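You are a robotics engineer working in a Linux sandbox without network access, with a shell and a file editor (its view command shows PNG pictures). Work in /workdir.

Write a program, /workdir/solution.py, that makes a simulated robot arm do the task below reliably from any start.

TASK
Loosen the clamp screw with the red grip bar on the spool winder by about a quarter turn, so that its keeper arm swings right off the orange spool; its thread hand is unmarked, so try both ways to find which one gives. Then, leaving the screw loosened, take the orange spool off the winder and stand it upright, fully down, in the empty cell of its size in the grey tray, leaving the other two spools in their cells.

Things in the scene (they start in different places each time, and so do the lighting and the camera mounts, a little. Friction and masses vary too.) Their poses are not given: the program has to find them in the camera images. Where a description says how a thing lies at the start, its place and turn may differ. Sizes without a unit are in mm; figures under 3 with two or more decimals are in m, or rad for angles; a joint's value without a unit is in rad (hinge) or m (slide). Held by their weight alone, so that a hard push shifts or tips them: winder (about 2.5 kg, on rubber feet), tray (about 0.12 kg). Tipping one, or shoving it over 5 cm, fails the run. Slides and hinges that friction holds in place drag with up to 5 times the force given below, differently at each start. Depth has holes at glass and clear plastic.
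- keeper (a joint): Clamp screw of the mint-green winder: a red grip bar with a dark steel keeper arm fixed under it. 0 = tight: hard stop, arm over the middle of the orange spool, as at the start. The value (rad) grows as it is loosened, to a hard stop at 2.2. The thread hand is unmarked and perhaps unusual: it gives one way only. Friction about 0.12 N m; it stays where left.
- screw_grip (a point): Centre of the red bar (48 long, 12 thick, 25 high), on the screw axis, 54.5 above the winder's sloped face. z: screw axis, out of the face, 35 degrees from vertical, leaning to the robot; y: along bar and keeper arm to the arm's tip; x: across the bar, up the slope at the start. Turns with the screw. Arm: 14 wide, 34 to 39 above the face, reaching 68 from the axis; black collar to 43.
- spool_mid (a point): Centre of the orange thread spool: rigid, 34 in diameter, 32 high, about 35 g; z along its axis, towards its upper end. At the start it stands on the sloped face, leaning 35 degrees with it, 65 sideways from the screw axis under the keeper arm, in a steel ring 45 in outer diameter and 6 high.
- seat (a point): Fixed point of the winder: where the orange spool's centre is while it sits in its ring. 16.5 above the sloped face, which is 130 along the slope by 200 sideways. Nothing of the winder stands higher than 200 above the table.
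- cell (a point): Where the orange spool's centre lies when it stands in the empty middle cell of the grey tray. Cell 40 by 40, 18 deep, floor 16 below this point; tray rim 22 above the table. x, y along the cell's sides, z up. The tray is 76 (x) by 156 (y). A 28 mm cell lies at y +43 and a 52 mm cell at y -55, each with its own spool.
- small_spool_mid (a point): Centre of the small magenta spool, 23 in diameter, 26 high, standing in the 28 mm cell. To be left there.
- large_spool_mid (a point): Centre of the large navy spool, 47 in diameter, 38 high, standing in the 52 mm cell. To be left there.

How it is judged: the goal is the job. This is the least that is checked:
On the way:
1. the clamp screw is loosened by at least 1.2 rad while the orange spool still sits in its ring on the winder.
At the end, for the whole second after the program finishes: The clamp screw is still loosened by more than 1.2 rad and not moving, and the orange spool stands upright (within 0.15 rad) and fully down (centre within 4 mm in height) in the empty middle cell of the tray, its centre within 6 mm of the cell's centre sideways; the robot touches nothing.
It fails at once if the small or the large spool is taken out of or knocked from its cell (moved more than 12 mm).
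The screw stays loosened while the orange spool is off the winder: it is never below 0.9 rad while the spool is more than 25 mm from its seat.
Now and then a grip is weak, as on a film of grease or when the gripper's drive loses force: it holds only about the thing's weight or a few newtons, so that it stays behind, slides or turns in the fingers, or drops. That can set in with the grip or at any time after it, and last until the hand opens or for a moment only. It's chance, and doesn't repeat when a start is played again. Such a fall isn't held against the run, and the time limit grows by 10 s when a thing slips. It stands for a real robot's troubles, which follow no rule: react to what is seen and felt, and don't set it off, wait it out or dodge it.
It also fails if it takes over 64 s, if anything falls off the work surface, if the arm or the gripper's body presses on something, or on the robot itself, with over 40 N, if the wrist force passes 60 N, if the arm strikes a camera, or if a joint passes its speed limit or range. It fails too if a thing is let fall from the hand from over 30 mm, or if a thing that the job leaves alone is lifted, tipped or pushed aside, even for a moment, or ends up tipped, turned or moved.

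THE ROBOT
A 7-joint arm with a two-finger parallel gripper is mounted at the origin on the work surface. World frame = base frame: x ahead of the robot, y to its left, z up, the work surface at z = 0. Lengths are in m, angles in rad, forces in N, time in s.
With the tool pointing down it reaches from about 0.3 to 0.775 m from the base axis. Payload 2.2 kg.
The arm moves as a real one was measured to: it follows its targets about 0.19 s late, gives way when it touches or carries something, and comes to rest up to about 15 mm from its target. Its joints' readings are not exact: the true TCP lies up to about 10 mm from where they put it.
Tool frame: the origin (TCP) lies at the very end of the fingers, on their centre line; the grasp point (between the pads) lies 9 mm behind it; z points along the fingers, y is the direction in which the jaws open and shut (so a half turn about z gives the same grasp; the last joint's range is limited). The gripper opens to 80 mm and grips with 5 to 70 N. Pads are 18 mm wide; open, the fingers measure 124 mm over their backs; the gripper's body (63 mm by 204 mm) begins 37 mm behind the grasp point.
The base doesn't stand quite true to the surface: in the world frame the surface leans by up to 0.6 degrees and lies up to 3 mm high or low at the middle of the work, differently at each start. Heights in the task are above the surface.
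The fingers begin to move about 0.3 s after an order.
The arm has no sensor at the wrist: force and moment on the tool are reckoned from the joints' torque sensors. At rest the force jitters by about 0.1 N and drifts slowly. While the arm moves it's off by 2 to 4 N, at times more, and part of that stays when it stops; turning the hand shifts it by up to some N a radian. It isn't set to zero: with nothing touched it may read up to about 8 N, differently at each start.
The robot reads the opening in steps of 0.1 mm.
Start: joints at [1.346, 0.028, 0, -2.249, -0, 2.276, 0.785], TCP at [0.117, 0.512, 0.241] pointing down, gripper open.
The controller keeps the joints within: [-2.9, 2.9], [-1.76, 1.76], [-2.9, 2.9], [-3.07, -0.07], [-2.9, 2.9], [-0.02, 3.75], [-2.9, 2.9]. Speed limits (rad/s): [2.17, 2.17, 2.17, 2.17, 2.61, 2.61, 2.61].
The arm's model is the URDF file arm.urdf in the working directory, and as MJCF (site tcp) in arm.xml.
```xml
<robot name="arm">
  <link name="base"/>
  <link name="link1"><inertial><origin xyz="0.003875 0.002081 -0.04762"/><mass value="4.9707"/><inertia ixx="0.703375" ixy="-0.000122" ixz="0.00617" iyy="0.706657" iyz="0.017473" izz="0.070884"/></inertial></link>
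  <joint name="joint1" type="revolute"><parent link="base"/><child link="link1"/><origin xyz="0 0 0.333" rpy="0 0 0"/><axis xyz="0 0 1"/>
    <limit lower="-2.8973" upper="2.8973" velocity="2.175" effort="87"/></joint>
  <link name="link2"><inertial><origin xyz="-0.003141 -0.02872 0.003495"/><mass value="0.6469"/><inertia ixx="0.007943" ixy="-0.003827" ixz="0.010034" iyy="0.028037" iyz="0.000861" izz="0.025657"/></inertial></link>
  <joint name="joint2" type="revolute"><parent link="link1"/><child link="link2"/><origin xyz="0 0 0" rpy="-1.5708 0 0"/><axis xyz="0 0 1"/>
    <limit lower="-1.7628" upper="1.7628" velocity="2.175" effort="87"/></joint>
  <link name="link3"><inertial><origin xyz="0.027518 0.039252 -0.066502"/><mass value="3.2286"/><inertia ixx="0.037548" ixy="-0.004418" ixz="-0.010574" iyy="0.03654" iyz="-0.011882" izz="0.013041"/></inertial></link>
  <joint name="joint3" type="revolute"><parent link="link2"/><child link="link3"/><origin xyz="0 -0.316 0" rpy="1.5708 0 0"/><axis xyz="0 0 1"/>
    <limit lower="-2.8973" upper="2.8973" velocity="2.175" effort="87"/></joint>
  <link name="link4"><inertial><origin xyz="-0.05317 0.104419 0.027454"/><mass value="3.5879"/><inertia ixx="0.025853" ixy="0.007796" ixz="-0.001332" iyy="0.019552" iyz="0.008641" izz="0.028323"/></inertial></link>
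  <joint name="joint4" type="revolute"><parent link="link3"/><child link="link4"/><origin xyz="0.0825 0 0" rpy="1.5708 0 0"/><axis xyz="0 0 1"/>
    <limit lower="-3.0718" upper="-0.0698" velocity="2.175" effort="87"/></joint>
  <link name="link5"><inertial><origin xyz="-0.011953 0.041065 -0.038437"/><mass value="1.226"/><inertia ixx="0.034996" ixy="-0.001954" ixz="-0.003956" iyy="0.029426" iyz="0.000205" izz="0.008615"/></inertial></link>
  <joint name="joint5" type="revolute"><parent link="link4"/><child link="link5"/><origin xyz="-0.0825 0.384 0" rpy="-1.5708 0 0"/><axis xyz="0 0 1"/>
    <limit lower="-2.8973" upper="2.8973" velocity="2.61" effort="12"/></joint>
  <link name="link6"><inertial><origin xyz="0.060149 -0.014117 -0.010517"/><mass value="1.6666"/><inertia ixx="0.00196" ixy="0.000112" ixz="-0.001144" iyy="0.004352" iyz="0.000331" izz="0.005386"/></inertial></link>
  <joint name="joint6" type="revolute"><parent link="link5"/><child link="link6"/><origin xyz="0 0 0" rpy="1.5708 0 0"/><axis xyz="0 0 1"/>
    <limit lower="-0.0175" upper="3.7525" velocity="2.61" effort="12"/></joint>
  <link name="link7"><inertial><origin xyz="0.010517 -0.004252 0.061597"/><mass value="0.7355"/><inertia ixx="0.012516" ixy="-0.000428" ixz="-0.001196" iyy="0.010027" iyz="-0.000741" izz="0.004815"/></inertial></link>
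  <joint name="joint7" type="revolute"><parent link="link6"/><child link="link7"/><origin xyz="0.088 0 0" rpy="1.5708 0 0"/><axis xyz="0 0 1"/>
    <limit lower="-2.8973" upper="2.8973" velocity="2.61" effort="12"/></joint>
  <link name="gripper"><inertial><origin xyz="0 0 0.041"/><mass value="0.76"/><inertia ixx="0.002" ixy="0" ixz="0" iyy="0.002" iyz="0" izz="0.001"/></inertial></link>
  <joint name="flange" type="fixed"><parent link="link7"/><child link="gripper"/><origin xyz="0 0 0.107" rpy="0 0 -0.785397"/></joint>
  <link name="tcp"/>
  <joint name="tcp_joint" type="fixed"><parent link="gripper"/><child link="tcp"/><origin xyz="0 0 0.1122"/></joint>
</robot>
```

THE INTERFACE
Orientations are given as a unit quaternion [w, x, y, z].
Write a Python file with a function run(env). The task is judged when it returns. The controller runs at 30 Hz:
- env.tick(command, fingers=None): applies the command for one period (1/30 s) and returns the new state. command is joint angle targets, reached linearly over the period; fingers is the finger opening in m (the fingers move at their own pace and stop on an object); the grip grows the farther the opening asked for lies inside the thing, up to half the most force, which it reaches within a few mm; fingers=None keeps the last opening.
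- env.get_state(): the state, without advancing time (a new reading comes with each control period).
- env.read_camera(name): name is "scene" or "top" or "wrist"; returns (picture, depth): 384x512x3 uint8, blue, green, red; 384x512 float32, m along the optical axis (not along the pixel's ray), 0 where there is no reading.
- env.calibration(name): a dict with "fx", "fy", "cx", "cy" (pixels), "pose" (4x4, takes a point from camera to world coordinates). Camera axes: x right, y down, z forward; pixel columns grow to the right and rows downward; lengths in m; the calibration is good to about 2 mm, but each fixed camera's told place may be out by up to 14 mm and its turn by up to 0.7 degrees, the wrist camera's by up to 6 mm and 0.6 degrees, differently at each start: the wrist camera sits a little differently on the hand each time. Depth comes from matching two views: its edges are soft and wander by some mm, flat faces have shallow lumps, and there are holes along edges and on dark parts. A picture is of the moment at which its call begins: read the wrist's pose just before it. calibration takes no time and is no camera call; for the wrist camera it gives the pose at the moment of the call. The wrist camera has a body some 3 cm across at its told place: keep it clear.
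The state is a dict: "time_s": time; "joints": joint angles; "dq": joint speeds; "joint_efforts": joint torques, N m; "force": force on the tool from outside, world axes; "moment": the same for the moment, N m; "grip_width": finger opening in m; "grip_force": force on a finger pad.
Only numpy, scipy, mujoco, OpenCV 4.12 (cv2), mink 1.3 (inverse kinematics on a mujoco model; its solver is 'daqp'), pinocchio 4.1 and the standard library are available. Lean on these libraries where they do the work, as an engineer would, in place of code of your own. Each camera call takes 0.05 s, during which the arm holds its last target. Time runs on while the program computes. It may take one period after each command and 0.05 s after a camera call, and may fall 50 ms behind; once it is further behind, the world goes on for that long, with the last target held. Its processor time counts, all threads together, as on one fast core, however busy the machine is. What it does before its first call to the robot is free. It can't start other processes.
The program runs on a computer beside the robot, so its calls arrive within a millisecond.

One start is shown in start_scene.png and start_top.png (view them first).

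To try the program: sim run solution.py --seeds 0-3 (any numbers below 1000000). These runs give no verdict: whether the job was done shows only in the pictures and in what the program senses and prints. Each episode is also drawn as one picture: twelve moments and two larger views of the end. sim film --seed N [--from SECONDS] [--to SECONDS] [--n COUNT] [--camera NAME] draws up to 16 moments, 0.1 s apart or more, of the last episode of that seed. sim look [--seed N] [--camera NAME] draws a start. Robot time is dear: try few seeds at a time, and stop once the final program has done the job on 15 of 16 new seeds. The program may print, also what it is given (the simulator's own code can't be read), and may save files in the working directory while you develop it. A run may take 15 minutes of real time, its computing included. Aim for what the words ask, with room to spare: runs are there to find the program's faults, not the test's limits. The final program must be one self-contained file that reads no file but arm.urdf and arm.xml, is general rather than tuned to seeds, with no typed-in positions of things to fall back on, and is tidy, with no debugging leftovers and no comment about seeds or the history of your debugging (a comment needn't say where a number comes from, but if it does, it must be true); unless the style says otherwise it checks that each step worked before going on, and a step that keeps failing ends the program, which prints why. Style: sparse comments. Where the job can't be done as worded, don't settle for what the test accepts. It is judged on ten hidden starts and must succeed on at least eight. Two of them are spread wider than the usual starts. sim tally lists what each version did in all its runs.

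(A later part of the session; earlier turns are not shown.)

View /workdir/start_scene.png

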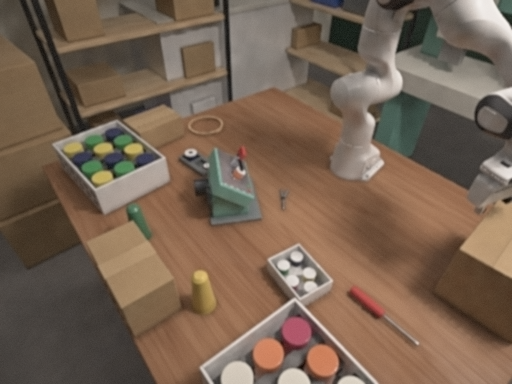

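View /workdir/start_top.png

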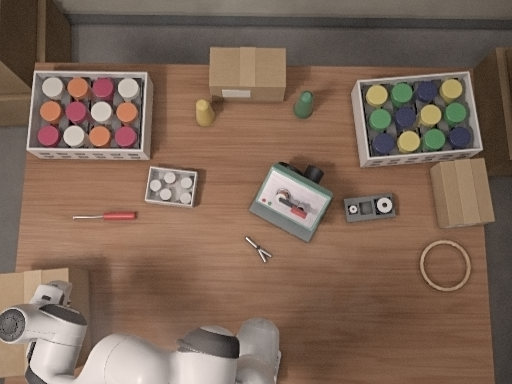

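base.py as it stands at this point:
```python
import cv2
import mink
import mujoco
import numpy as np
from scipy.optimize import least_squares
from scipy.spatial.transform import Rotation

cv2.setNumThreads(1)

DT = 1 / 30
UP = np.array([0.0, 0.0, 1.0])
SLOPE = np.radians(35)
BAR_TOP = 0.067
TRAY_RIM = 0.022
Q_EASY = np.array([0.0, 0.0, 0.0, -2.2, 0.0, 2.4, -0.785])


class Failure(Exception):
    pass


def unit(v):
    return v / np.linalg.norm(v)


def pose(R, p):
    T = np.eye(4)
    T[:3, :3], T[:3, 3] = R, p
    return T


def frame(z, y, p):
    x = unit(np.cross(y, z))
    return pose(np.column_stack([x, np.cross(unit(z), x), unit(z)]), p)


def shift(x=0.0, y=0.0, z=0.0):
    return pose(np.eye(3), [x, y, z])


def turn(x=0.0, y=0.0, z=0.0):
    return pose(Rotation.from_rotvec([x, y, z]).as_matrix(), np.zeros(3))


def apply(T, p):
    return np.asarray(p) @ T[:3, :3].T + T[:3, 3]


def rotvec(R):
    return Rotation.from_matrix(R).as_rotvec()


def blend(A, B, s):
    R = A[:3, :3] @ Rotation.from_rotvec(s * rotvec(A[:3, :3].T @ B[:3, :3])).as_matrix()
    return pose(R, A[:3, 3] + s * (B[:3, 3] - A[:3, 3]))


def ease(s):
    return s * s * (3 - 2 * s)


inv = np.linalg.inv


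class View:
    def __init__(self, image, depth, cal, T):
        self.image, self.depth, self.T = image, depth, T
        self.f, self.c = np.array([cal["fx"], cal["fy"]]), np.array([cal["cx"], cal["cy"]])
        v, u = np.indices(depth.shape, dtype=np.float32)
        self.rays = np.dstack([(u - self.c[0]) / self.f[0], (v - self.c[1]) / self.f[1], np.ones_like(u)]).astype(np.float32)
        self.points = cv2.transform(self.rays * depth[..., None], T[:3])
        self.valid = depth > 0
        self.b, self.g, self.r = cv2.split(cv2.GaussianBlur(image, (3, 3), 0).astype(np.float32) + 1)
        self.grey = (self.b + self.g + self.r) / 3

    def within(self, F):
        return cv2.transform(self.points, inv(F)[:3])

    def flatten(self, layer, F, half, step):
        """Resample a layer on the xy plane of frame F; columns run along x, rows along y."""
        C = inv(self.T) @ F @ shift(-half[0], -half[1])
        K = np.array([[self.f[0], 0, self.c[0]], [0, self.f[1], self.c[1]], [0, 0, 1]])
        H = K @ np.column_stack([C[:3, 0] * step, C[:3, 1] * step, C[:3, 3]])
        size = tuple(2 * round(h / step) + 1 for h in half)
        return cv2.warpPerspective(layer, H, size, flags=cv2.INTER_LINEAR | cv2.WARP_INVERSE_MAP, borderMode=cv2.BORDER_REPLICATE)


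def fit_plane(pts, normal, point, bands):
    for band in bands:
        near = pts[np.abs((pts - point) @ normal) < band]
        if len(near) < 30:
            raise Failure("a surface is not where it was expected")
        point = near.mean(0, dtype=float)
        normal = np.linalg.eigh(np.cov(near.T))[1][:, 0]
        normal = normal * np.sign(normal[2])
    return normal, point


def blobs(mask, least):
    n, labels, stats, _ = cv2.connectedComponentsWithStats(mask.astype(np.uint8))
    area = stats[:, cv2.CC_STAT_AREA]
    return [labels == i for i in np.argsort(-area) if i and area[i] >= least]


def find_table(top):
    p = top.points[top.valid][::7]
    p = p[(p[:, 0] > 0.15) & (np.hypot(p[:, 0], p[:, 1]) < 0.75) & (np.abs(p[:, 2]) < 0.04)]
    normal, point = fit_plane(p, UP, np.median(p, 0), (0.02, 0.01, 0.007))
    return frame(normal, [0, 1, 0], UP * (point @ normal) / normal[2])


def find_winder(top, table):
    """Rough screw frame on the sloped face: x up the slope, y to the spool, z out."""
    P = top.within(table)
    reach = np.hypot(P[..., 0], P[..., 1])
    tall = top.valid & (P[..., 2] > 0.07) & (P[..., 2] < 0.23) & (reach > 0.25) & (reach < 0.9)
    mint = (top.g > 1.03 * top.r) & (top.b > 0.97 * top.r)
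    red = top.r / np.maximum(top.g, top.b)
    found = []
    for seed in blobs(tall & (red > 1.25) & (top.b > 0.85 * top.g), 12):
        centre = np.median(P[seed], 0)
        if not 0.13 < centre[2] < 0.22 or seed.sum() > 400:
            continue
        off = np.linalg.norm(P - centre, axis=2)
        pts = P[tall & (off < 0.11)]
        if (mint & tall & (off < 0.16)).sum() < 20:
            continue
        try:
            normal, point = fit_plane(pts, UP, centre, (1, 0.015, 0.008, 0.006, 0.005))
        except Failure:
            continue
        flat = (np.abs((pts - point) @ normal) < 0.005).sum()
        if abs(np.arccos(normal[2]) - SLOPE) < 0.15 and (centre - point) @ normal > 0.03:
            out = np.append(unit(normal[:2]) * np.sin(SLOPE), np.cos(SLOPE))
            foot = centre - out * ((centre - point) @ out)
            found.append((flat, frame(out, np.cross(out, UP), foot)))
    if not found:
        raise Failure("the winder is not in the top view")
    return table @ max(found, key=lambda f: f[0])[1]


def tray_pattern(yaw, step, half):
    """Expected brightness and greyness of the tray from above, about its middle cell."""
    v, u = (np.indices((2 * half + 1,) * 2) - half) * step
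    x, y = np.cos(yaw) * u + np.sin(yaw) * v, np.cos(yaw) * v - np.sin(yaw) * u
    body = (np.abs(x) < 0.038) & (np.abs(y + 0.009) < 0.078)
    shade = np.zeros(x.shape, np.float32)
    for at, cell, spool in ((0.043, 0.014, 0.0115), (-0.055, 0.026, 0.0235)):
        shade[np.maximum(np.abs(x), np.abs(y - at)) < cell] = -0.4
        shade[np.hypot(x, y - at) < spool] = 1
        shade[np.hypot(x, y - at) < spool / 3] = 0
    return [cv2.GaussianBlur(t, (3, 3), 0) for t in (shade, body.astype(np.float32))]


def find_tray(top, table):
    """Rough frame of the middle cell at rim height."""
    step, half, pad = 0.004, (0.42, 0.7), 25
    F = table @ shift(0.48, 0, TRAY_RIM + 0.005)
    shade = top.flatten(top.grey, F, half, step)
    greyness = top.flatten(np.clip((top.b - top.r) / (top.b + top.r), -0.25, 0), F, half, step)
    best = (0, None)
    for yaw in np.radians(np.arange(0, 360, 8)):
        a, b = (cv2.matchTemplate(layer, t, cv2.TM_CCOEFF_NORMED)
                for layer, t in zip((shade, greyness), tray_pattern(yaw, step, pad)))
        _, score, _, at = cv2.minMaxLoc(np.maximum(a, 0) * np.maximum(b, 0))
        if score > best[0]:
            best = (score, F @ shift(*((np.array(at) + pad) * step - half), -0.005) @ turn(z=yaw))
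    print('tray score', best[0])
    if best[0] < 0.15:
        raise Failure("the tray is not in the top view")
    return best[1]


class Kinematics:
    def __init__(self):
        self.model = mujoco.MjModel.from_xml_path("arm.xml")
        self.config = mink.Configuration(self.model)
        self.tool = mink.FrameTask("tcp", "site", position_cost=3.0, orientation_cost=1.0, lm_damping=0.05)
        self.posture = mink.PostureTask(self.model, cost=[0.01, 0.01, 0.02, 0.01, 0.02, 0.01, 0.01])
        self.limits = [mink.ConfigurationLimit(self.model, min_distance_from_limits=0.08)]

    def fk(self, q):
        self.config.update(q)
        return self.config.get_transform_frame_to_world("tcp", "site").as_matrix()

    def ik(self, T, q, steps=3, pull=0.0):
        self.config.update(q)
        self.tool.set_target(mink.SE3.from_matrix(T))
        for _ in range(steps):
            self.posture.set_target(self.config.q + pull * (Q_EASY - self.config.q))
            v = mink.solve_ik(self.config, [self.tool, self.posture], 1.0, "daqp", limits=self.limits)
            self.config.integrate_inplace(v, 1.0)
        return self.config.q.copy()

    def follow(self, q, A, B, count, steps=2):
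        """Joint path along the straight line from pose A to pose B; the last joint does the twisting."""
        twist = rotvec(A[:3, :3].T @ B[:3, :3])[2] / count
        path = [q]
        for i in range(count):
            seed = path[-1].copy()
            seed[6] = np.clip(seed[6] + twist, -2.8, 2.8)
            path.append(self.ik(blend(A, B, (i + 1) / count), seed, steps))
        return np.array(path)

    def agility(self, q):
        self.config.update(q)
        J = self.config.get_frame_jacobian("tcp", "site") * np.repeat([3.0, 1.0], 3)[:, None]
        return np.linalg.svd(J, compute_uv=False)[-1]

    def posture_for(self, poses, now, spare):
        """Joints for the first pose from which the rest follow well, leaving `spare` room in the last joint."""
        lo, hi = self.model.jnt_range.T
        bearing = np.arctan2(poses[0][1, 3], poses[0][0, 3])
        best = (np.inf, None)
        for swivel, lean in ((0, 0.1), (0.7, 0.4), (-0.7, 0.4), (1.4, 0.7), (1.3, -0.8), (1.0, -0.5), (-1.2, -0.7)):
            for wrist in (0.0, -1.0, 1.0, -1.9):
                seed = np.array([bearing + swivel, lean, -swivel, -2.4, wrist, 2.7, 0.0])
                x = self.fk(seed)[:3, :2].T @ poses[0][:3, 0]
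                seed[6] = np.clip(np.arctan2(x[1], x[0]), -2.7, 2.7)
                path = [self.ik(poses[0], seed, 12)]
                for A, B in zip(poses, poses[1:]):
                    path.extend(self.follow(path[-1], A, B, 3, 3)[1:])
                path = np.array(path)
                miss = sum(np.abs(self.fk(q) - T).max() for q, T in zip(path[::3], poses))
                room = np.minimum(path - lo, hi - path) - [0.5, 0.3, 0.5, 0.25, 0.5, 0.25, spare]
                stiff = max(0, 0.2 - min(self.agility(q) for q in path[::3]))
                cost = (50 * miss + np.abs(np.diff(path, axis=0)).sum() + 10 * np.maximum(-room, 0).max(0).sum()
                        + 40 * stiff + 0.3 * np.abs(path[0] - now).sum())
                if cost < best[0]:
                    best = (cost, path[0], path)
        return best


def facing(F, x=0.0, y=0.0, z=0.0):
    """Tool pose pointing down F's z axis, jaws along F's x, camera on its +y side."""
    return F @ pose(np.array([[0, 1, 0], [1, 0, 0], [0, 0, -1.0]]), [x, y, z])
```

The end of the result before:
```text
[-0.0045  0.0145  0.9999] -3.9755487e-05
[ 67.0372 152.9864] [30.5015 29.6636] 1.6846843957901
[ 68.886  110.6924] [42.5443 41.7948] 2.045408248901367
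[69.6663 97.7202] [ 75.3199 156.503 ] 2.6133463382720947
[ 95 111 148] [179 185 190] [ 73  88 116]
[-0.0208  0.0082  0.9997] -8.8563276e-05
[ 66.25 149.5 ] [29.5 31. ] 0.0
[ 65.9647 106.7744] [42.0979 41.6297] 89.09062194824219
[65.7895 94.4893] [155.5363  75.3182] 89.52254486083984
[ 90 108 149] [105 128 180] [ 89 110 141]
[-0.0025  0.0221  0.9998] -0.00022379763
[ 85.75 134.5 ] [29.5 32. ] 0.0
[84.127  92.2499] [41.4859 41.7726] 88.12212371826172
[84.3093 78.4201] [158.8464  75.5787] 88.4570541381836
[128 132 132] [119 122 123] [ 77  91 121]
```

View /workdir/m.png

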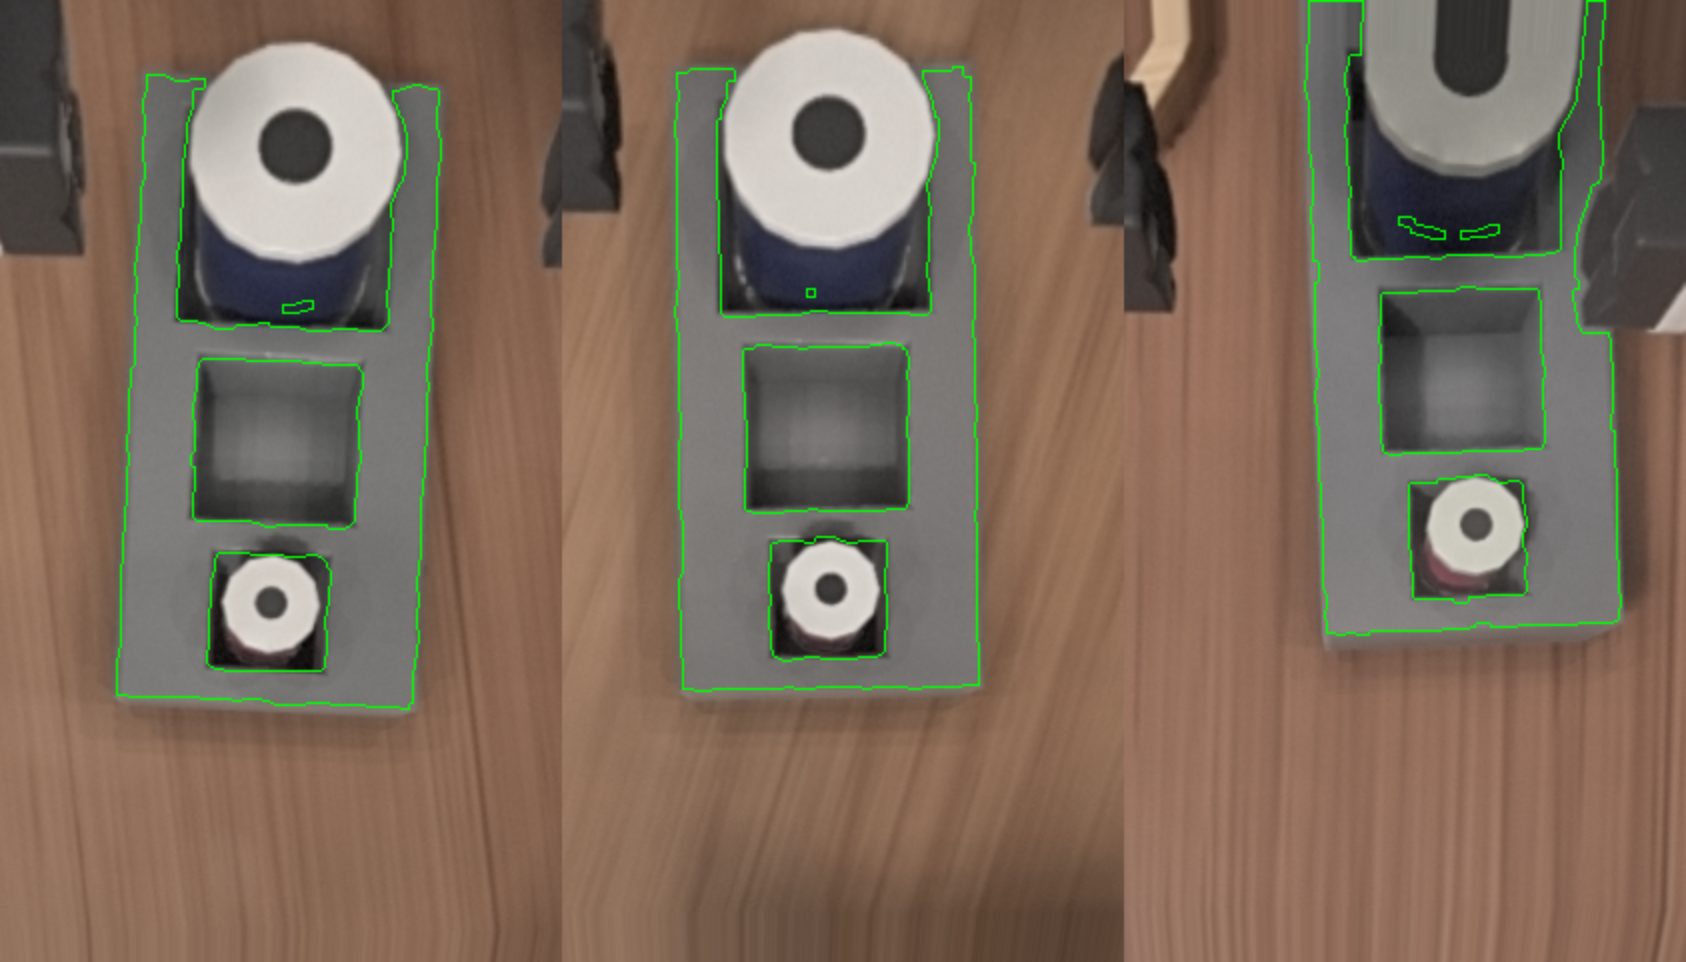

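```bash
cd /workdir; cat > solution.py <<'E'
"""Loosen the winder's clamp screw, then move the orange spool to its cell in the tray."""
import cv2
import mink
import mujoco
import numpy as np
from numpy.linalg import inv, norm
from scipy.ndimage import gaussian_filter1d
from scipy.optimize import least_squares
from scipy.spatial.transform import Rotation

cv2.setNumThreads(1)

DT = 1 / 30
UP = np.array([0.0, 0.0, 1.0])

SLOPE = np.radians(35)
BAR_TOP, BAR_THICK, ARM_TOP = 0.067, 0.012, 0.039
SEAT = np.array([0.0, 0.065, 0.0165])
RADIUS, HALF = 0.017, 0.016
RIM, CELL_DEPTH = 0.022, 0.018
TRAY_CELLS = ((0.043, 0.014, 0.0115), (0.0, 0.020, 0.0), (-0.055, 0.026, 0.0235))  # y, half side, spool radius
TRAY_HALF, TRAY_MID = (0.038, 0.078), -0.012
PAD = 0.018

CRUISE = 0.245
BAR_GRIP, BAR_VIEW = 0.049, 0.115
SPOOL_GRIP, SPOOL_OPENING = 0.011, 0.052
QUARTER_TURN, LOOSE = 1.62, 1.4

# Approximate stiffness and joint friction of the arm, fitted to logged motions.
JOINT_STIFFNESS = np.array([40.0, 30, 50, 25, 35, 25, 10])
HAND_STIFFNESS = np.repeat([270.0, 13.0], 3)
FRICTION = np.array([0.86, 0.56, 0.83, 0.6, 0.78, 0.78, 0.3])
JOINT_SPEED = np.array([1.2, 1.2, 1.2, 1.2, 1.5, 1.5, 1.7])


class Failure(Exception):
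    pass


class Slip(Failure):
    pass


# ---------------------------------------------------------------- geometry

def unit(v):
    return v / norm(v)


def pose(R, p):
    T = np.eye(4)
    T[:3, :3], T[:3, 3] = R, p
    return T


def frame(z, y, p):
    x = unit(np.cross(y, z))
    return pose(np.column_stack([x, np.cross(unit(z), x), unit(z)]), p)


def shift(x=0.0, y=0.0, z=0.0):
    return pose(np.eye(3), [x, y, z])


def turn(x=0.0, y=0.0, z=0.0):
    return pose(Rotation.from_rotvec([x, y, z]).as_matrix(), np.zeros(3))


def facing(F, x=0.0, y=0.0, z=0.0):
    """Tool pose pointing down F's z axis, with the jaws along F's x and the camera on its +y side."""
    return F @ pose([[0, 1, 0], [1, 0, 0], [0, 0, -1]], [x, y, z])


def at_height(T, z):
    return shift(z=z - T[2, 3]) @ T


def apply(T, p):
    return np.asarray(p) @ T[:3, :3].T + T[:3, 3]


def rotation_between(A, B):
    return Rotation.from_matrix(A[:3, :3].T @ B[:3, :3]).as_rotvec()


def blend(A, B, s):
    return pose((A @ turn(*s * rotation_between(A, B)))[:3, :3], A[:3, 3] + s * (B[:3, 3] - A[:3, 3]))


def angle_between(a, b):
    return np.arccos(np.clip(a @ b, -1, 1))


# ---------------------------------------------------------------- vision

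class View:
    def __init__(self, image, depth, cal, T):
        self.T = T
        self.K = np.array([[cal["fx"], 0, cal["cx"]], [0, cal["fy"], cal["cy"]], [0, 0, 1]])
        v, u = np.indices(depth.shape, dtype=np.float32)
        self.local = np.dstack([(u - cal["cx"]) / cal["fx"] * depth, (v - cal["cy"]) / cal["fy"] * depth, depth])
        self.local = self.local.astype(np.float32)
        self.valid = depth > 0
        self.b, self.g, self.r = cv2.split(cv2.GaussianBlur(image, (3, 3), 0).astype(np.float32) + 1)

    def points(self, F=np.eye(4)):
        return cv2.transform(self.local, (inv(F) @ self.T)[:3])

    def flatten(self, layer, F, half, step):
        """Resample an image layer on the xy plane of frame F; columns run along x, rows along y."""
        C = inv(self.T) @ F @ shift(-half[0], -half[1])
        H = self.K @ np.column_stack([C[:3, 0] * step, C[:3, 1] * step, C[:3, 3]])
        size = tuple(2 * round(h / step) + 1 for h in half)
        return cv2.warpPerspective(layer.astype(np.float32), H, size, flags=cv2.INTER_LINEAR | cv2.WARP_INVERSE_MAP)


def blobs(mask, least):
    _, labels, stats, _ = cv2.connectedComponentsWithStats(mask.astype(np.uint8))
    area = stats[:, cv2.CC_STAT_AREA]
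    return [labels == i for i in np.argsort(-area) if i and area[i] >= least]


def fit_plane(pts, normal, point, bands):
    for band in bands:
        near = pts[np.abs((pts - point) @ normal) < band]
        if len(near) < 30:
            raise Failure("a surface is not where it was expected")
        point = near.mean(0, dtype=float)
        normal = np.linalg.eigh(np.cov(near.T))[1][:, 0]
        normal = normal * np.sign(normal[2])
    return normal, point


def snap_to_plane(view, F, reach, bands):
    """Frame F moved onto the large flat surface that lies about its xy plane."""
    p = view.points(F)[::3, ::3][view.valid[::3, ::3]]
    p = p[(np.hypot(p[:, 0], p[:, 1]) < reach) & (np.abs(p[:, 2]) < 0.035)]
    counts, edges = np.histogram(p[:, 2], 14, (-0.035, 0.035))
    normal, point = fit_plane(p, UP, UP * (edges[counts.argmax()] + 0.0025), bands)
    return F @ frame(normal, [0, 1, 0], UP * (point @ normal) / normal[2])


def find_winder(top, table):
    """Rough frame where the screw meets the sloped face: x up the slope, y to the spool, z out."""
    P = top.points(table)
    world = top.points()
    reach = np.hypot(world[..., 0], world[..., 1])
    tall = top.valid & (P[..., 2] > 0.07) & (P[..., 2] < 0.23) & (reach > 0.25) & (reach < 0.9)
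    mint = tall & (top.g > 1.03 * top.r) & (top.b > 0.97 * top.r)
    red = tall & (top.r > 1.25 * np.maximum(top.g, top.b)) & (top.b > 0.85 * top.g)
    found = []
    for blob in blobs(red, 12):
        centre = np.median(P[blob], 0)
        if not 0.13 < centre[2] < 0.22 or (norm(P[mint] - centre, axis=1) < 0.16).sum() < 20:
            continue
        pts = P[tall][norm(P[tall] - centre, axis=1) < 0.11]
        try:
            normal, point = fit_plane(pts, UP, centre, (1, 0.015, 0.008, 0.006, 0.005))
        except Failure:
            continue
        if abs(np.arccos(normal[2]) - SLOPE) < 0.15 and (centre - point) @ normal > 0.03:
            out = np.append(unit(normal[:2]) * np.sin(SLOPE), np.cos(SLOPE))
            foot = centre - out * ((centre - point) @ out)
            found.append(((np.abs((pts - point) @ normal) < 0.005).sum(), frame(out, np.cross(out, UP), foot)))
    if not found:
        raise Failure("the winder is not in the top view")
    return table @ max(found, key=lambda f: f[0])[1]


def tray_pattern(yaw, step, half):
    """Outline, rim and brightness of the tray from above, centred on its middle cell."""
    v, u = (np.indices((2 * half + 1,) * 2) - half) * step
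    x, y = np.cos(yaw) * u + np.sin(yaw) * v, np.cos(yaw) * v - np.sin(yaw) * u
    inside = lambda margin: np.clip(margin / step + 0.5, 0, 1)
    body = inside(np.minimum(TRAY_HALF[0] - np.abs(x), TRAY_HALF[1] - np.abs(y - TRAY_MID)))
    rim, shade = body.copy(), np.zeros(x.shape)
    for at, side, spool in TRAY_CELLS:
        cell = inside(side - np.maximum(np.abs(x), np.abs(y - at)))
        rim -= cell
        if spool:
            r = np.hypot(x, y - at)
            shade += 1.4 * inside(spool - r) - inside(spool / 3 - r) - 0.4 * cell
    return [layer.astype(np.float32) for layer in (body, rim, shade)]


def find_tray(top, table):
    """Rough frame of the middle cell at rim height."""
    step, half, pad = 0.004, (0.42, 0.7), 25
    F = table @ shift(z=RIM + 0.005)
    shade = top.flatten(top.g, F, half, step)
    greyness = top.flatten(np.clip((top.b - top.r) / (top.b + top.r), -0.25, 0), F, half, step)
    best = (0.0, None)
    for yaw in np.radians(np.arange(0, 360, 8)):
        body, _, tone = tray_pattern(yaw, step, pad)
        a, b = (np.clip(cv2.matchTemplate(layer, pattern, cv2.TM_CCOEFF_NORMED), 0, 1)
                for layer, pattern in ((shade, tone), (greyness, body)))
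        _, score, _, at = cv2.minMaxLoc(a * b)
        if score > best[0]:
            best = (score, F @ shift(*((np.array(at) + pad) * step - half), -0.005) @ turn(z=yaw))
    if best[0] < 0.2:
        raise Failure("the tray is not in the top view")
    return best[1]


def sight_fingertips(view, tool, opening):
    """Where the wrist camera sees the TCP, in the tool frame: the error of the camera's told place."""
    P = view.points(tool)
    near = view.valid & (np.abs(P[..., 0] - PAD / 2) < 0.012) & (np.abs(P[..., 2] + 0.009) < 0.018)
    off, half, step = np.zeros(3), (0.016, 0.07), 0.00025
    for _ in range(3):
        Q = P - off
        side = np.abs(Q[..., 1]) - opening / 2
        flank = near & (side > 0.002) & (side < 0.011) & (np.abs(Q[..., 2] + 0.0085) < 0.0045) & (Q[..., 0] > -0.002)
        if flank.sum() < 50:
            raise Failure("the wrist camera does not see the fingertips")
        front = np.median(P[flank][:, 0])
        F = frame(np.array([1.0, 0, 0]), [0, 1, 0], [front, off[1], off[2] - 0.005])
        on_flank = view.valid & (np.abs(P[..., 0] - front) < 0.004) & (P[..., 2] < 0.02)
        solid = view.flatten(cv2.medianBlur(on_flank.astype(np.uint8), 5), tool @ F, half, step) > 0.5
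        z = F[2, 3] + half[0] - np.arange(solid.shape[1]) * step
        y = F[1, 3] - half[1] + np.arange(solid.shape[0]) * step
        rows = solid[np.abs(np.abs(y - off[1]) - opening / 2 - 0.007) < 0.003]
        tip = np.median([z[row].max() for row in rows if row.any()])
        columns = solid.T[(z < tip - 0.003) & (z > tip - 0.014)]
        middle = np.median([(y[c].min() + y[c].max()) / 2 for c in columns if c.any()])
        off = np.array([front - PAD / 2, middle, tip])
    if not norm(off) < 0.012:
        raise Failure("the fingertips are not where they should be in the wrist view")
    return off


def sight_screw(view, W):
    """Winder frame centred on the bar, and the keeper arm's angle in it."""
    W = snap_to_plane(view, W, 0.09, (0.008, 0.004, 0.002, 0.002))
    P = view.points(W)
    tops = blobs(view.valid & (np.abs(P[..., 2] - BAR_TOP) < 0.003) & (np.hypot(P[..., 0], P[..., 1]) < 0.065)
                 & (view.r > 1.1 * view.g), 150)
    if not tops:
        raise Failure("the red bar is not in the wrist view")
    centre, sides, _ = cv2.minAreaRect(P[tops[0]][:, :2] * 1000)
    if abs(max(sides) - 48) > 8:
        raise Failure("the red bar is partly hidden")
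    W = W @ shift(*np.array(centre) / 1000)
    return W, sight_keeper(view, W)


def sight_keeper(view, W):
    p = view.points(W)[view.valid]
    r = np.hypot(p[:, 0], p[:, 1])
    p = p[(np.abs(p[:, 2] - ARM_TOP) < 0.003) & (r > 0.032) & (r < 0.07)]
    if len(p) < 80:
        raise Failure("the keeper arm is not in the wrist view")
    return float(np.median(np.arctan2(-p[:, 0], p[:, 1])))


def sight_cell(view, C):
    """Frame of the middle cell, from matching the rim's shape to the depth picture."""
    C = snap_to_plane(view, C @ shift(z=-RIM), 0.25, (0.008, 0.004, 0.002, 0.002)) @ shift(z=RIM)
    height = view.points(C)[..., 2]
    evidence = view.valid * ((np.abs(height) < 0.002) * 1.0 - (height < -0.002))
    for step, slack, yaws in ((0.002, 20, np.arange(-4, 5) * 0.04), (0.0005, 6, np.arange(-3, 4) * 0.01)):
        pad = round(0.104 / step)
        seen = view.flatten(evidence, C, [(pad + slack) * step] * 2, step)
        best = (-np.inf,)
        for yaw in yaws:
            rim = tray_pattern(yaw, step, pad)[1]
            _, score, _, at = cv2.minMaxLoc(cv2.matchTemplate(seen, rim, cv2.TM_CCORR))
            best = max(best, (score / rim.sum(), at, yaw))
        C = C @ shift(*(np.array(best[1]) - slack) * step) @ turn(z=best[2])
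    if best[0] < 0.25:
        raise Failure("the tray is not in the wrist view")
    return C


def spool_distance(pts, centre, axis):
    d = pts - centre
    along = d @ axis
    a, b = norm(d - np.outer(along, axis), axis=1) - RADIUS, np.abs(along) - HALF
    return np.minimum(np.maximum(a, b), 0) + np.hypot(np.maximum(a, 0), np.maximum(b, 0))


def fit_spool(pts, starts):
    """Centre and axis of the spool-sized cylinder through the points, or None if there is none."""
    if len(pts) < 150:
        return None
    pts = pts[np.random.default_rng(0).choice(len(pts), min(len(pts), 400), replace=False)].astype(float)
    fits = []
    for centre, axis in starts:
        R = frame(axis, np.eye(3)[np.abs(axis).argmin()], centre)[:3, :3]
        direction = lambda x: unit(R @ [x[3] * 50, x[4] * 50, 1])
        fit = least_squares(lambda x: spool_distance(pts, centre + x[:3], direction(x)), np.zeros(5),
                            loss="cauchy", f_scale=0.0015, x_scale=0.003, ftol=1e-3, max_nfev=25)
        fits.append((fit.cost, np.mean(np.abs(fit.fun) < 0.002), centre + fit.x[:3], direction(fit.x)))
    _, share, centre, axis = min(fits, key=lambda f: f[0])
    return (centre, axis) if share > 0.65 else None


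def sight_standing_spool(view, F, centre, floor):
    """The spool standing about `centre` along F's z axis, seen above the height `floor`; in world coordinates."""
    p = view.points(F)[view.valid]
    p = p[(norm(p[:, :2] - centre[:2], axis=1) < 0.026) & (p[:, 2] > floor) & (p[:, 2] < centre[2] + 0.03)]
    lid = p[np.abs(p[:, 2] - centre[2] - HALF) < 0.003]
    if len(lid) < 300:
        return None
    fit = fit_spool(p, [(np.median(lid, 0) - HALF * UP, UP)])
    return fit and (apply(F, fit[0]), F[:3, :3] @ fit[1])


def sight_held_spool(view, tool, expected):
    """The spool's frame in the tool frame, or None if it is not seen between the fingers."""
    p = view.points(tool)[view.valid]
    p = p[(np.abs(p[:, 1]) < 0.0145) & (np.abs(p[:, 0]) < 0.04) & (p[:, 2] > -0.036) & (p[:, 2] < 0.04)]
    centre, axis = expected[:3, 3], expected[:3, 2]
    fit = fit_spool(p, [(centre, axis)])
    if fit is None or angle_between(fit[1], axis) > 0.15:
        fit = fit_spool(p, [(centre, turn(y=a)[:3, :3] @ axis) for a in (0, 0.6, -0.6, 1.2, -1.2)])
    if fit is None:
        return None
    return frame(fit[1] * np.sign(fit[1] @ axis), expected[:3, 1], fit[0])


def clearance(T, opening, camera, pts):
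    """Least distance from the points to the hand at pose T."""
    boxes = [((0, 0, -0.081), (0.032, 0.102, 0.035)), ((0, 0, -0.22), (0.05, 0.05, 0.11)), (camera, (0.018,) * 3)]
    for side in (-1, 1):
        boxes.append(((0, side * (opening / 2 + 0.007), -0.009), (0.009, 0.007, 0.009)))
        boxes.append(((0, side * (opening / 2 + 0.013), -0.032), (0.0105, 0.013, 0.014)))
    p = apply(inv(T), pts)
    p = p[norm(p + 0.12 * UP, axis=1) < 0.26]
    gaps = np.min([norm(np.maximum(np.abs(p - c) - h, 0), axis=1) for c, h in boxes], axis=0)
    return np.partition(gaps, 3)[3] if len(gaps) > 3 else 1.0


class Map:
    """Heights above the table at the start, from the top camera."""
    STEP, HALF = 0.004, np.array([0.48, 0.8])

    def __init__(self, top, table):
        self.table = table
        P = top.points(table)
        height = cv2.medianBlur(np.where(top.valid, P[..., 2], 0).astype(np.float32), 3)
        keep = top.valid & (np.abs(P[..., :2]) < self.HALF).all(2) & (height < 0.26)
        self.heights = np.full(self.index(self.HALF) + np.array(1), -1, np.float32)
        np.maximum.at(self.heights, self.index(P[keep]), height[keep])
        self.heights = cv2.dilate(self.heights, np.ones((3, 3)))
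        bare = top.flatten((top.r > 1.25 * top.b) & top.valid, table, self.HALF, self.STEP).T > 0.5
        self.bare = cv2.medianBlur((bare & (np.abs(self.heights) < 0.014)).astype(np.uint8), 3)

    def index(self, p):
        return tuple(np.round((p[..., :2] + self.HALF) / self.STEP).astype(int).T)

    def place(self, cells, z):
        return apply(self.table, np.column_stack([cells * self.STEP - self.HALF, z]))

    def obstacles(self, above):
        cells = np.argwhere(self.heights > above)[::2]
        tops = self.heights[tuple(cells.T)]
        return np.vstack([self.place(cells[tops - d > above], tops[tops - d > above] - d) for d in (0, 0.03, 0.06, 0.09)])

    def free_spot(self, near):
        room = cv2.distanceTransform(self.bare, cv2.DIST_L2, 3) * self.STEP
        cells = np.argwhere(self.bare)
        p = self.place(cells, np.zeros(len(cells)))
        score = (np.minimum(room[tuple(cells.T)], 0.1) - 0.15 * norm(p[:, :2] - near[:2], axis=1)
                 - np.maximum(np.abs(norm(p[:, :2], axis=1) - 0.5) - 0.1, 0))
        return p[score.argmax()]

    def newcomers(self, view):
        """Centres of spool-sized things in the view that were not there at the start, likeliest first."""
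        P = view.points(self.table)
        keep = view.valid & (np.abs(P[..., :2]) < self.HALF).all(2) & (P[..., 2] < 0.2)
        before = self.heights[self.index(P[keep])]
        rise = np.zeros(keep.shape, np.float32)
        rise[keep] = np.where(before > -0.02, P[keep][:, 2] - np.maximum(before, 0), 0)
        found = []
        for blob in blobs(cv2.medianBlur(rise, 3) > 0.012, 12)[:25]:
            p = P[blob]
            sides = np.array(cv2.minAreaRect(p[:, :2] * 1000)[1]) / 1000
            if sides.min() > 0.012 and sides.max() < 0.065:
                top = np.percentile(p[:, 2], 85)
                odd = np.abs(sides - 0.034).sum() + 0.1 * abs(top - 0.033)
                found.append((odd, apply(self.table, [*np.median(p[:, :2], 0), top - RADIUS])))
        return [centre for _, centre in sorted(found, key=lambda f: f[0])]


# ---------------------------------------------------------------- motion

class Kinematics:
    def __init__(self):
        self.model = mujoco.MjModel.from_xml_path("arm.xml")
        self.config = mink.Configuration(self.model)
        self.tool = mink.FrameTask("tcp", "site", position_cost=3.0, orientation_cost=1.0, lm_damping=0.05)
        self.calm = mink.DampingTask(self.model, cost=0.02)
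        self.limits = [mink.ConfigurationLimit(self.model, min_distance_from_limits=0.09)]
        self.lo, self.hi = self.model.jnt_range.T

    def fk(self, q):
        self.config.update(q)
        return self.config.get_transform_frame_to_world("tcp", "site").as_matrix()

    def jacobian(self, q):
        self.config.update(q)
        return self.config.get_frame_jacobian("tcp", "site")

    def ik(self, T, q, steps):
        self.config.update(np.clip(q, self.lo + 0.09, self.hi - 0.09))
        self.tool.set_target(mink.SE3.from_matrix(T))
        for _ in range(steps):
            v = mink.solve_ik(self.config, [self.tool, self.calm], 1.0, "daqp", limits=self.limits)
            self.config.integrate_inplace(v, 1.0)
        return self.config.q.copy()

    def line(self, q, goal, count=None):
        """Joint path along a straight line to the goal; the last joint does the twisting."""
        start = self.fk(q)
        spin = rotation_between(start, goal)
        count = count or int(3 + 100 * norm(goal[:3, 3] - start[:3, 3]) + 10 * norm(spin))
        path = [q]
        for i in range(count):
            path.append(self.ik(blend(start, goal, (i + 1) / count), path[-1] + np.eye(7)[6] * spin[2] / count, 3))
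        return path

    def swing(self, q, goal):
        """Joint path that blends two postures while the TCP keeps to a slightly arched line."""
        a, b = self.fk(q)[:3, 3], self.fk(goal)[:3, 3]
        arch = min(0.03, 0.1 * norm(b - a) + 0.01 * np.abs(goal - q).max())
        path, detour = [q], np.zeros(7)
        for s in np.linspace(0, 1, 41)[1:]:
            plain = q + s * (goal - q)
            T = pose(self.fk(plain)[:3, :3], a + s * (b - a) + UP * arch * np.sin(np.pi * s))
            path.append(self.ik(T, plain + 0.85 * detour, 3))
            detour = path[-1] - plain
        return path

    def posture(self, poses, now, spare=0.3):
        """Cost and joints of the best posture for the first pose from which the others follow smoothly.

        `spare` is the room wanted in the last joint."""
        bearing = np.arctan2(poses[0][1, 3], poses[0][0, 3])
        seeds = [now.copy()]
        for swivel, lean in ((0, 0.1), (0.7, 0.4), (-0.7, 0.4), (1.4, 0.7), (1.3, -0.8), (1.0, -0.5), (1.7, -0.6)):
            seeds += [np.array([bearing + swivel, lean, -swivel, -2.4, wrist, 2.7, 0]) for wrist in (0, -1, 1, -1.9)]
        best = (np.inf, None)
        for seed in seeds:
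            x = self.fk(seed)[:3, :2].T @ poses[0][:3, 0]
            seed[6] = (seed[6] + np.arctan2(x[1], x[0]) + np.pi) % (2 * np.pi) - np.pi
            path = [self.ik(poses[0], seed, 12)]
            for T in poses[1:]:
                path += self.line(path[-1], T, 3)[1:]
            path = np.array(path)
            miss = sum(np.abs(self.fk(q) - T).max() for q, T in zip(path[::3], poses))
            room = np.minimum(path - self.lo, self.hi - path) - [0.5, 0.3, 0.5, 0.25, 0.5, 0.25, spare]
            agility = min(np.linalg.svd(self.jacobian(q) * np.repeat([[3], [1]], 3, 0))[1][-1] for q in path[::3])
            cost = (50 * miss + np.abs(np.diff(path, axis=0)).sum() + 10 * np.maximum(-room, 0).max(0).sum()
                    + 40 * max(0, 0.2 - agility) + 0.6 * np.abs(path[0] - now)[:6].sum())
            if cost < best[0]:
                best = (cost, path[0])
        return best


class Arm:
    def __init__(self, env):
        self.kin = Kinematics()
        self.env = env
        self.state = env.get_state()
        self.ref = np.array(self.state["joints"])
        self.trim = np.zeros(7)
        self.opening = 0.08
        self.carrying = False
        self.eye = inv(self.tool) @ env.calibration("wrist")["pose"]

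    @property
    def tool(self):
        return self.kin.fk(self.state["joints"])

    @property
    def width(self):
        return self.state["grip_width"]

    def step(self, ref, firm=True):
        """One period. Firm tracking works off the joints' stiction; otherwise the arm gives way."""
        speed = (ref - self.ref) / DT
        q, dq = self.state["joints"], self.state["dq"]
        error = np.clip(ref - q - 0.095 * dq - 0.005 * speed, -0.04, 0.04) * firm
        self.trim = np.clip(self.trim + 1.8 * DT * np.clip(error, -0.005, 0.005), -0.02, 0.02)
        J = self.kin.jacobian(q)
        stiffness = np.diag(JOINT_STIFFNESS) + J.T @ (HAND_STIFFNESS[:, None] * J)
        nudge = np.linalg.solve(stiffness, 0.72 * FRICTION * np.clip((error + 0.17 * speed) / 0.002, -1, 1))
        command = ref + 0.1 * speed + error + self.trim + nudge
        self.ref = ref
        self.state = self.env.tick(np.clip(command, self.kin.lo + 0.03, self.kin.hi - 0.03), self.opening)
        if self.carrying and self.width < 0.024:
            self.carrying = False
            self.dropped = True

    def wait(self, seconds, firm=True):
        for _ in range(round(seconds / DT)):
            self.step(self.ref, firm)

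    def settle(self, seconds=0.5):
        goal = self.kin.fk(self.ref)[:3, 3]
        for i in range(round(seconds / DT)):
            self.step(self.ref)
            if i > 2 and norm(self.tool[:3, 3] - goal) < 0.001 and np.abs(self.state["dq"]).max() < 0.02:
                break

    def play(self, path, speed=0.4, guard=25.0, firm=True, until=None):
        """Run along a joint path. Returns False if it was cut short by a force over `guard` or by `until`."""
        path = np.array(path)
        tcp = np.array([self.kin.fk(q)[:3, 3] for q in path])
        cost = np.maximum((np.abs(np.diff(path, axis=0)) / JOINT_SPEED).max(1), norm(np.diff(tcp, axis=0), axis=1) / speed)
        clock = np.append(0, np.cumsum(cost + 1e-6))
        ticks = int(np.ceil(clock[-1] / DT))
        ramp = int(np.clip(40 * np.sqrt(np.abs(path[-1] - path[0]).max()), 5, 15))
        t = (np.arange(ticks + ramp + 1) - ramp / 2) * DT
        refs = np.column_stack([np.interp(t, clock, joint) for joint in path.T])
        refs = gaussian_filter1d(refs, ramp / 4, axis=0, mode="nearest", truncate=2.0)
        rest = force = np.array(self.state["force"])
        for ref in [*refs[1:], path[-1]]:
            self.step(ref, firm)
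            force = (force + self.state["force"]) / 2
            if norm(force - rest) > guard or (until and until()):
                self.ref = np.array(self.state["joints"])
                self.step(self.ref, False)
                return False
        return True

    def lines(self, q, goals):
        path = [q]
        for goal in goals:
            path += self.kin.line(path[-1], goal)[1:]
        if np.abs(self.kin.fk(path[-1]) - goals[-1]).max() > 0.03:
            raise Failure("a pose is out of reach")
        return path

    def reach(self, *goals, **how):
        return self.play(self.lines(self.ref, goals), **how)

    def move(self, *goals, **how):
        if not self.reach(*goals, **how):
            raise Failure("the hand met something on its way")

    def travel(self, posture, *goals):
        """Rise, cross to the posture and go on through the goals."""
        here = self.kin.fk(self.ref)
        path = self.lines(self.ref, [at_height(here, max(here[2, 3], CRUISE))])
        path += self.kin.swing(path[-1], posture)[1:]
        if goals:
            path += self.lines(path[-1], goals)[1:]
        if not self.play(path):
            raise Failure("the hand met something while crossing the table")

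    def back_off(self, distance):
        self.move(self.kin.fk(self.ref) @ shift(z=-distance), speed=0.2)

    def release(self, opening):
        self.carrying, self.opening = False, opening
        for _ in range(45):
            self.step(self.ref, False)
            if self.width > opening - 0.004:
                break
        self.ref = np.array(self.state["joints"])

    def grip(self):
        self.opening, widths = 0.0, []
        for _ in range(50):
            self.step(self.ref, False)
            widths.append(self.width)
            if len(widths) > 14 and np.ptp(widths[-4:]) < 0.0003:
                break
        self.ref = np.array(self.state["joints"])

    def look(self):
        """Wrist view, and the tool pose it was taken from."""
        self.state = self.env.get_state()
        tool, cal = self.tool, self.env.calibration("wrist")
        return View(*self.env.read_camera("wrist"), cal, tool @ self.eye), tool


# ---------------------------------------------------------------- the job

class Job:
    def __init__(self, env):
        self.env = env
        self.arm = Arm(env)
        self.home = self.arm.ref.copy()
        self.top_error = np.eye(4)

    def top_view(self):
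        cal = self.env.calibration("top")
        return View(*self.env.read_camera("top"), cal, self.top_error @ cal["pose"])

    def say(self, text):
        print(f"{self.arm.state['time_s']:5.1f} s  {text}")

    def winder_posture(self):
        W = self.winder
        poses = [facing(W, z=BAR_VIEW), facing(W, z=BAR_GRIP), facing(W, y=SEAT[1], z=0.09), facing(W, y=SEAT[1], z=0.02)]
        return self.arm.kin.posture(poses, self.arm.ref, spare=QUARTER_TURN + 0.25)[1]

    def survey(self):
        arm = self.arm
        top = self.top_view()
        table = snap_to_plane(top, shift(0.45), 0.45, (0.02, 0.01, 0.007, 0.007))
        self.winder, cell = find_winder(top, table), find_tray(top, table)
        posture = self.winder_posture()
        arm.move(shift(z=0.04) @ arm.tool)
        arm.travel(posture)
        arm.settle()
        view, tool = arm.look()
        arm.eye = shift(*-sight_fingertips(view, tool, arm.width)) @ arm.eye
        view.T = tool @ arm.eye
        W, angle = sight_screw(view, self.winder)
        self.top_error = shift(*(W[:3, 3] - self.winder[:3, 3]))
        self.winder = W @ turn(z=angle)
        top.T = self.top_error @ top.T
        self.cell = self.top_error @ cell
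        self.map = Map(top, self.top_error @ table)

    def twist(self, way, travel, speed, torque):
        """Turn the gripped bar until it has gone `travel` or resists; returns how far it went."""
        arm = self.arm
        start, width = arm.state["joints"][6], arm.width
        rest = arm.state["joint_efforts"][6]
        rate, stuck, turned = 0.0, 0, 0.0
        for _ in range(round((travel / speed + 1.5) / DT)):
            hand = (start - arm.state["joints"][6]) * way
            lag = max(arm.width - width, 0) / PAD
            turned = hand - lag
            load = (rest - arm.state["joint_efforts"][6]) * way
            print('   tw', round(hand,3), round(lag,3), round(load,2), round((start-arm.ref[6])*way,3), round(arm.state['grip_force'],1), arm.state['force'].round(1), (arm.state['moment']@arm.tool[:3,2]).round(2))
            stuck = stuck + 1 if load > torque else 0
            if turned > travel - 0.02 or stuck > 1 or lag > 0.2:
                break
            rate = min(rate + 3 * DT, speed, 0.15 + 3 * (travel - turned))
            ref = arm.ref.copy()
            ref[6] = np.clip(ref[6] - way * rate * DT, -2.8, 2.8)
            arm.step(ref, False)
        arm.ref[6] = arm.state["joints"][6]
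        return turned

    def loosen(self):
        arm, angle, way = self.arm, 0.0, 1
        for _ in range(4):
            bar = self.winder @ turn(z=angle)
            arm.opening = 0.036
            arm.move(facing(bar, z=BAR_TOP + 0.012))
            arm.settle(0.3)
            arm.move(facing(bar, z=BAR_GRIP), speed=0.07, guard=14)
            arm.settle(0.3)
            arm.grip()
            self.say(f"bar gripped {arm.width:.4f} {arm.state['grip_force']:.1f}")
            if abs(arm.width - BAR_THICK) < 0.004:
                start = arm.state["joints"][6]
                gives = abs(angle) > 0.1
                for way in () if gives else (way, -way):
                    gives = self.twist(way, 0.16, 0.25, 0.85) > 0.12
                    if gives:
                        break
                    arm.play([arm.ref, np.append(arm.ref[:6], start)], firm=False)
                    arm.wait(0.15, False)
                if gives:
                    self.twist(way, QUARTER_TURN - abs(angle) - (start - arm.state["joints"][6]) * way, 0.9, 1.2)
            arm.wait(0.1, False)
            arm.release(0.03)
            arm.opening = SPOOL_OPENING
            arm.move(arm.tool @ shift(z=-0.04), facing(self.winder, z=BAR_VIEW))
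            arm.settle(0.3)
            view, _ = arm.look()
            self.winder, angle = sight_screw(view, self.winder)
            self.say(f"keeper arm at {angle:+.2f} rad")
            if abs(angle) > LOOSE:
                return
            way = np.sign(angle) if abs(angle) > 0.1 else -way
        raise Failure("the clamp screw does not come loose")

    def seated_spool(self):
        self.arm.settle()
        view, _ = self.arm.look()
        self.winder = snap_to_plane(view, self.winder, 0.13, (0.006, 0.003, 0.002))
        return sight_standing_spool(view, self.winder, SEAT, 0.01)

    def take_from_seat(self):
        """Grip the spool in its ring and lift it out; returns its frame in the hand."""
        arm = self.arm
        arm.opening = SPOOL_OPENING
        arm.move(facing(self.winder, y=SEAT[1] - 0.01, z=0.085))
        spool = self.seated_spool()
        if spool is None:
            raise Slip("the spool is not in its ring")
        S = pose(self.winder[:3, :3], spool[0])
        return self.pick(S, facing(S, z=HALF - SPOOL_GRIP), S[:3, 2])

    def pick(self, S, grasp, out):
        arm = self.arm
        arm.move(grasp @ shift(z=-0.03), speed=0.2)
        arm.settle(0.3)
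        if not arm.reach(grasp, speed=0.07, guard=10):
            arm.back_off(0.04)
            raise Slip("the fingers met something beside the spool")
        arm.settle()
        arm.grip()
        self.say(f"spool gripped {arm.width:.4f} {arm.state['grip_force']:.1f}")
        if abs(arm.width - 2 * RADIUS) > 0.005 or arm.state["grip_force"] < 10:
            arm.release(SPOOL_OPENING)
            arm.back_off(0.05)
            raise Slip("the grip on the spool is poor")
        arm.carrying = True
        here = arm.tool
        arm.move(shift(*out * 0.012) @ here, speed=0.06)
        arm.move(shift(*out * 0.07) @ here, speed=0.2)
        return self.check_hold(inv(here) @ S)[0]

    def check_hold(self, expected):
        arm = self.arm
        arm.settle(0.3)
        view, tool = arm.look()
        if not arm.carrying:
            raise Slip("the spool slipped out of the fingers")
        held = sight_held_spool(view, tool, expected)
        print('   held', None if held is None else (held[:3,3].round(4), held[:3,2].round(3)), expected[:3,3].round(4))
        return expected if held is None else held, view

    def cell_approach(self, held):
        """Tool yaw over the cell that leaves the hand and its camera the most room."""
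        obstacles = self.map.obstacles(0.055)

        def merit(yaw):
            T = self.cell @ turn(z=yaw) @ shift(z=HALF - CELL_DEPTH) @ inv(held)
            room = min(clearance(shift(z=z) @ T, SPOOL_OPENING, self.arm.eye[:3, 3], obstacles) for z in (0, 0.04, 0.08))
            return min(room, 0.035) - 0.02 * abs(np.sin(yaw)) + 0.003 * T[1, 0]
        return max((flip + skew for flip in (0, np.pi) for skew in (0, -0.25, 0.25, -0.5, 0.5)), key=merit)

    def insert(self, held):
        arm = self.arm
        yaw = self.cell_approach(held)

        def over(gap, back=0.0):
            return self.cell @ turn(z=yaw) @ shift(y=-back, z=gap + HALF) @ inv(held)

        posture = arm.kin.posture([at_height(over(0), CRUISE), over(-CELL_DEPTH)], arm.ref)[1]
        arm.travel(posture, over(0.06, 0.02))
        for gap, back in ((None, 0), (0.008, 0.0)):
            if gap:
                arm.move(over(gap), speed=0.15)
            held, view = self.check_hold(held)
            self.cell = sight_cell(view, self.cell)
            print('   cell', self.cell[:3,3].round(4), yaw)
        arm.move(over(0.005))
        arm.settle()
        done = arm.reach(over(-CELL_DEPTH), speed=0.04, guard=7)
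        arm.wait(0.2, False)
        print('   in', done, (inv(self.cell) @ arm.tool @ held)[:3,3].round(4), arm.state['force'].round(1))
        arm.release(0.048)
        arm.move(shift(z=0.07) @ arm.tool, speed=0.2)
        arm.settle(0.3)
        view, _ = arm.look()
        self.cell = sight_cell(view, self.cell)
        s = sight_standing_spool(view, self.cell, UP * (HALF - CELL_DEPTH), 0.003)
        print('   end', s and (apply(inv(self.cell), s[0]).round(4), angle_between(s[1], self.cell[:3,2])))


def run(env):
    job = Job(env)
    try:
        job.survey()
        job.loosen()
        job.insert(job.take_from_seat())
    except Failure as reason:
        job.say(f"stopped: {reason}")
E
cat > wrap.txt <<'E'

_run = run
def run(env):
    import pickle, traceback
    log=[];shots=[]
    class Spy:
        def get_state(s): return env.get_state()
        def calibration(s,n): return env.calibration(n)
        def tick(s,c,f=None):
            st=env.tick(c,f);log.append((np.array(c),f,st));return st
        def read_camera(s,n):
            st=env.get_state();c=env.calibration(n);im,d=env.read_camera(n);shots.append((n,im,d,c,st));return im,d
    try: _run(Spy())
    except Exception: traceback.print_exc(file=__import__('sys').stdout)
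    tag=f"{shots[0][3]['pose'][0,3]:.4f}";print('tag',tag)
    pickle.dump((log,shots),open(f'/workdir/d/run_{tag}.pkl','wb'))
E
cat > t11.py <<'E'
from solution import *
import pickle,glob,time
np.set_printoptions(precision=4,suppress=True,linewidth=170)
k=Kinematics()
for f in sorted(glob.glob('d/start*')):
    im,d,c=pickle.load(open(f,'rb'))['top'];top=View(im,d,c,c['pose'])
    t=time.time();table = snap_to_plane(top, shift(0.45), 0.45, (0.02, 0.01, 0.007, 0.007));W=find_winder(top,table);C=find_tray(top,table);m=Map(top,table)
    print(W[:3,3],C[:3,3],m.free_spot(C[:3,3]),len(m.obstacles(.055)),m.newcomers(top),time.time()-t)
cv2.imwrite('m.png',np.vstack([m.bare*255,np.clip(m.heights*1200+20,0,255).astype('u1')]))
for f in sorted(glob.glob('d/ex1*')):
    log,shots,W,C,tb=pickle.load(open(f,'rb'))
    im,d,cal,s=shots['w1'];v=View(im,d,cal,cal['pose']);t=time.time();print(sight_fingertips(v,k.fk(s['joints']),s['grip_width']))
    W2,a=sight_screw(v,W);print(W2[:3,3]-W[:3,3],a,time.time()-t)
    im,d,cal,s=shots['t2'];v=View(im,d,cal,cal['pose']);t=time.time();C2=sight_cell(v,C);print((inv(C)@C2)[:3,3],time.time()-t)
E
python t11.py
```

```text
[0.5515 0.0419 0.1423] [ 0.4818 -0.2482  0.0312] [ 0.334 -0.24   0.008] 25069 [] 0.16075873374938965
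[ 0.6308 -0.0587  0.1211] [ 0.5062 -0.3202  0.0116] [ 0.358  -0.308  -0.0087] 25635 [] 0.14011311531066895
[0.4859 0.0073 0.1298] [ 0.5858 -0.2199  0.0242] [ 0.442  -0.192   0.0007] 24829 [] 0.15932846069335938
[ 0.5388 -0.0307  0.1424] [ 0.4861 -0.3241  0.0316] [ 0.342  -0.324   0.0101] 25094 [] 0.13312387466430664
[ 0.638  -0.0284  0.128 ] [0.426  0.2358 0.0208] [ 0.286   0.28   -0.0005] 25451 [] 0.14731574058532715
[0.642  0.0523 0.1342] [0.4941 0.3561 0.0229] [0.338 0.276 0.002] 25416 [] 0.13747596740722656
[0.523  0.0124 0.1238] [ 0.4662 -0.272   0.0161] [ 0.322  -0.24   -0.0045] 25682 [] 0.16266369819641113
[ 0.4976 -0.0669  0.1271] [ 0.5057 -0.3562  0.0186] [ 0.3661 -0.384  -0.0056] 24577 [] 0.14861559867858887
[-0.0024  0.0025 -0.0043]
[-0.0002 -0.0047 -0.0038] 0.004255272913724184 0.03615164756774902
[-0.001 -0.01  -0.006] 0.1083071231842041
[-0.0041  0.0005 -0.0018]
[-0.0012 -0.0084 -0.0086] -0.007855696603655815 0.027831077575683594
[-0.0039 -0.0137 -0.0122] 0.10229277610778809
[-0.0011 -0.0039 -0.0043]
[ 0.0142 -0.0305  0.0126] -0.025338182225823402 0.028133869171142578
[ 0.0142 -0.0273  0.0151] 0.09224343299865723
```

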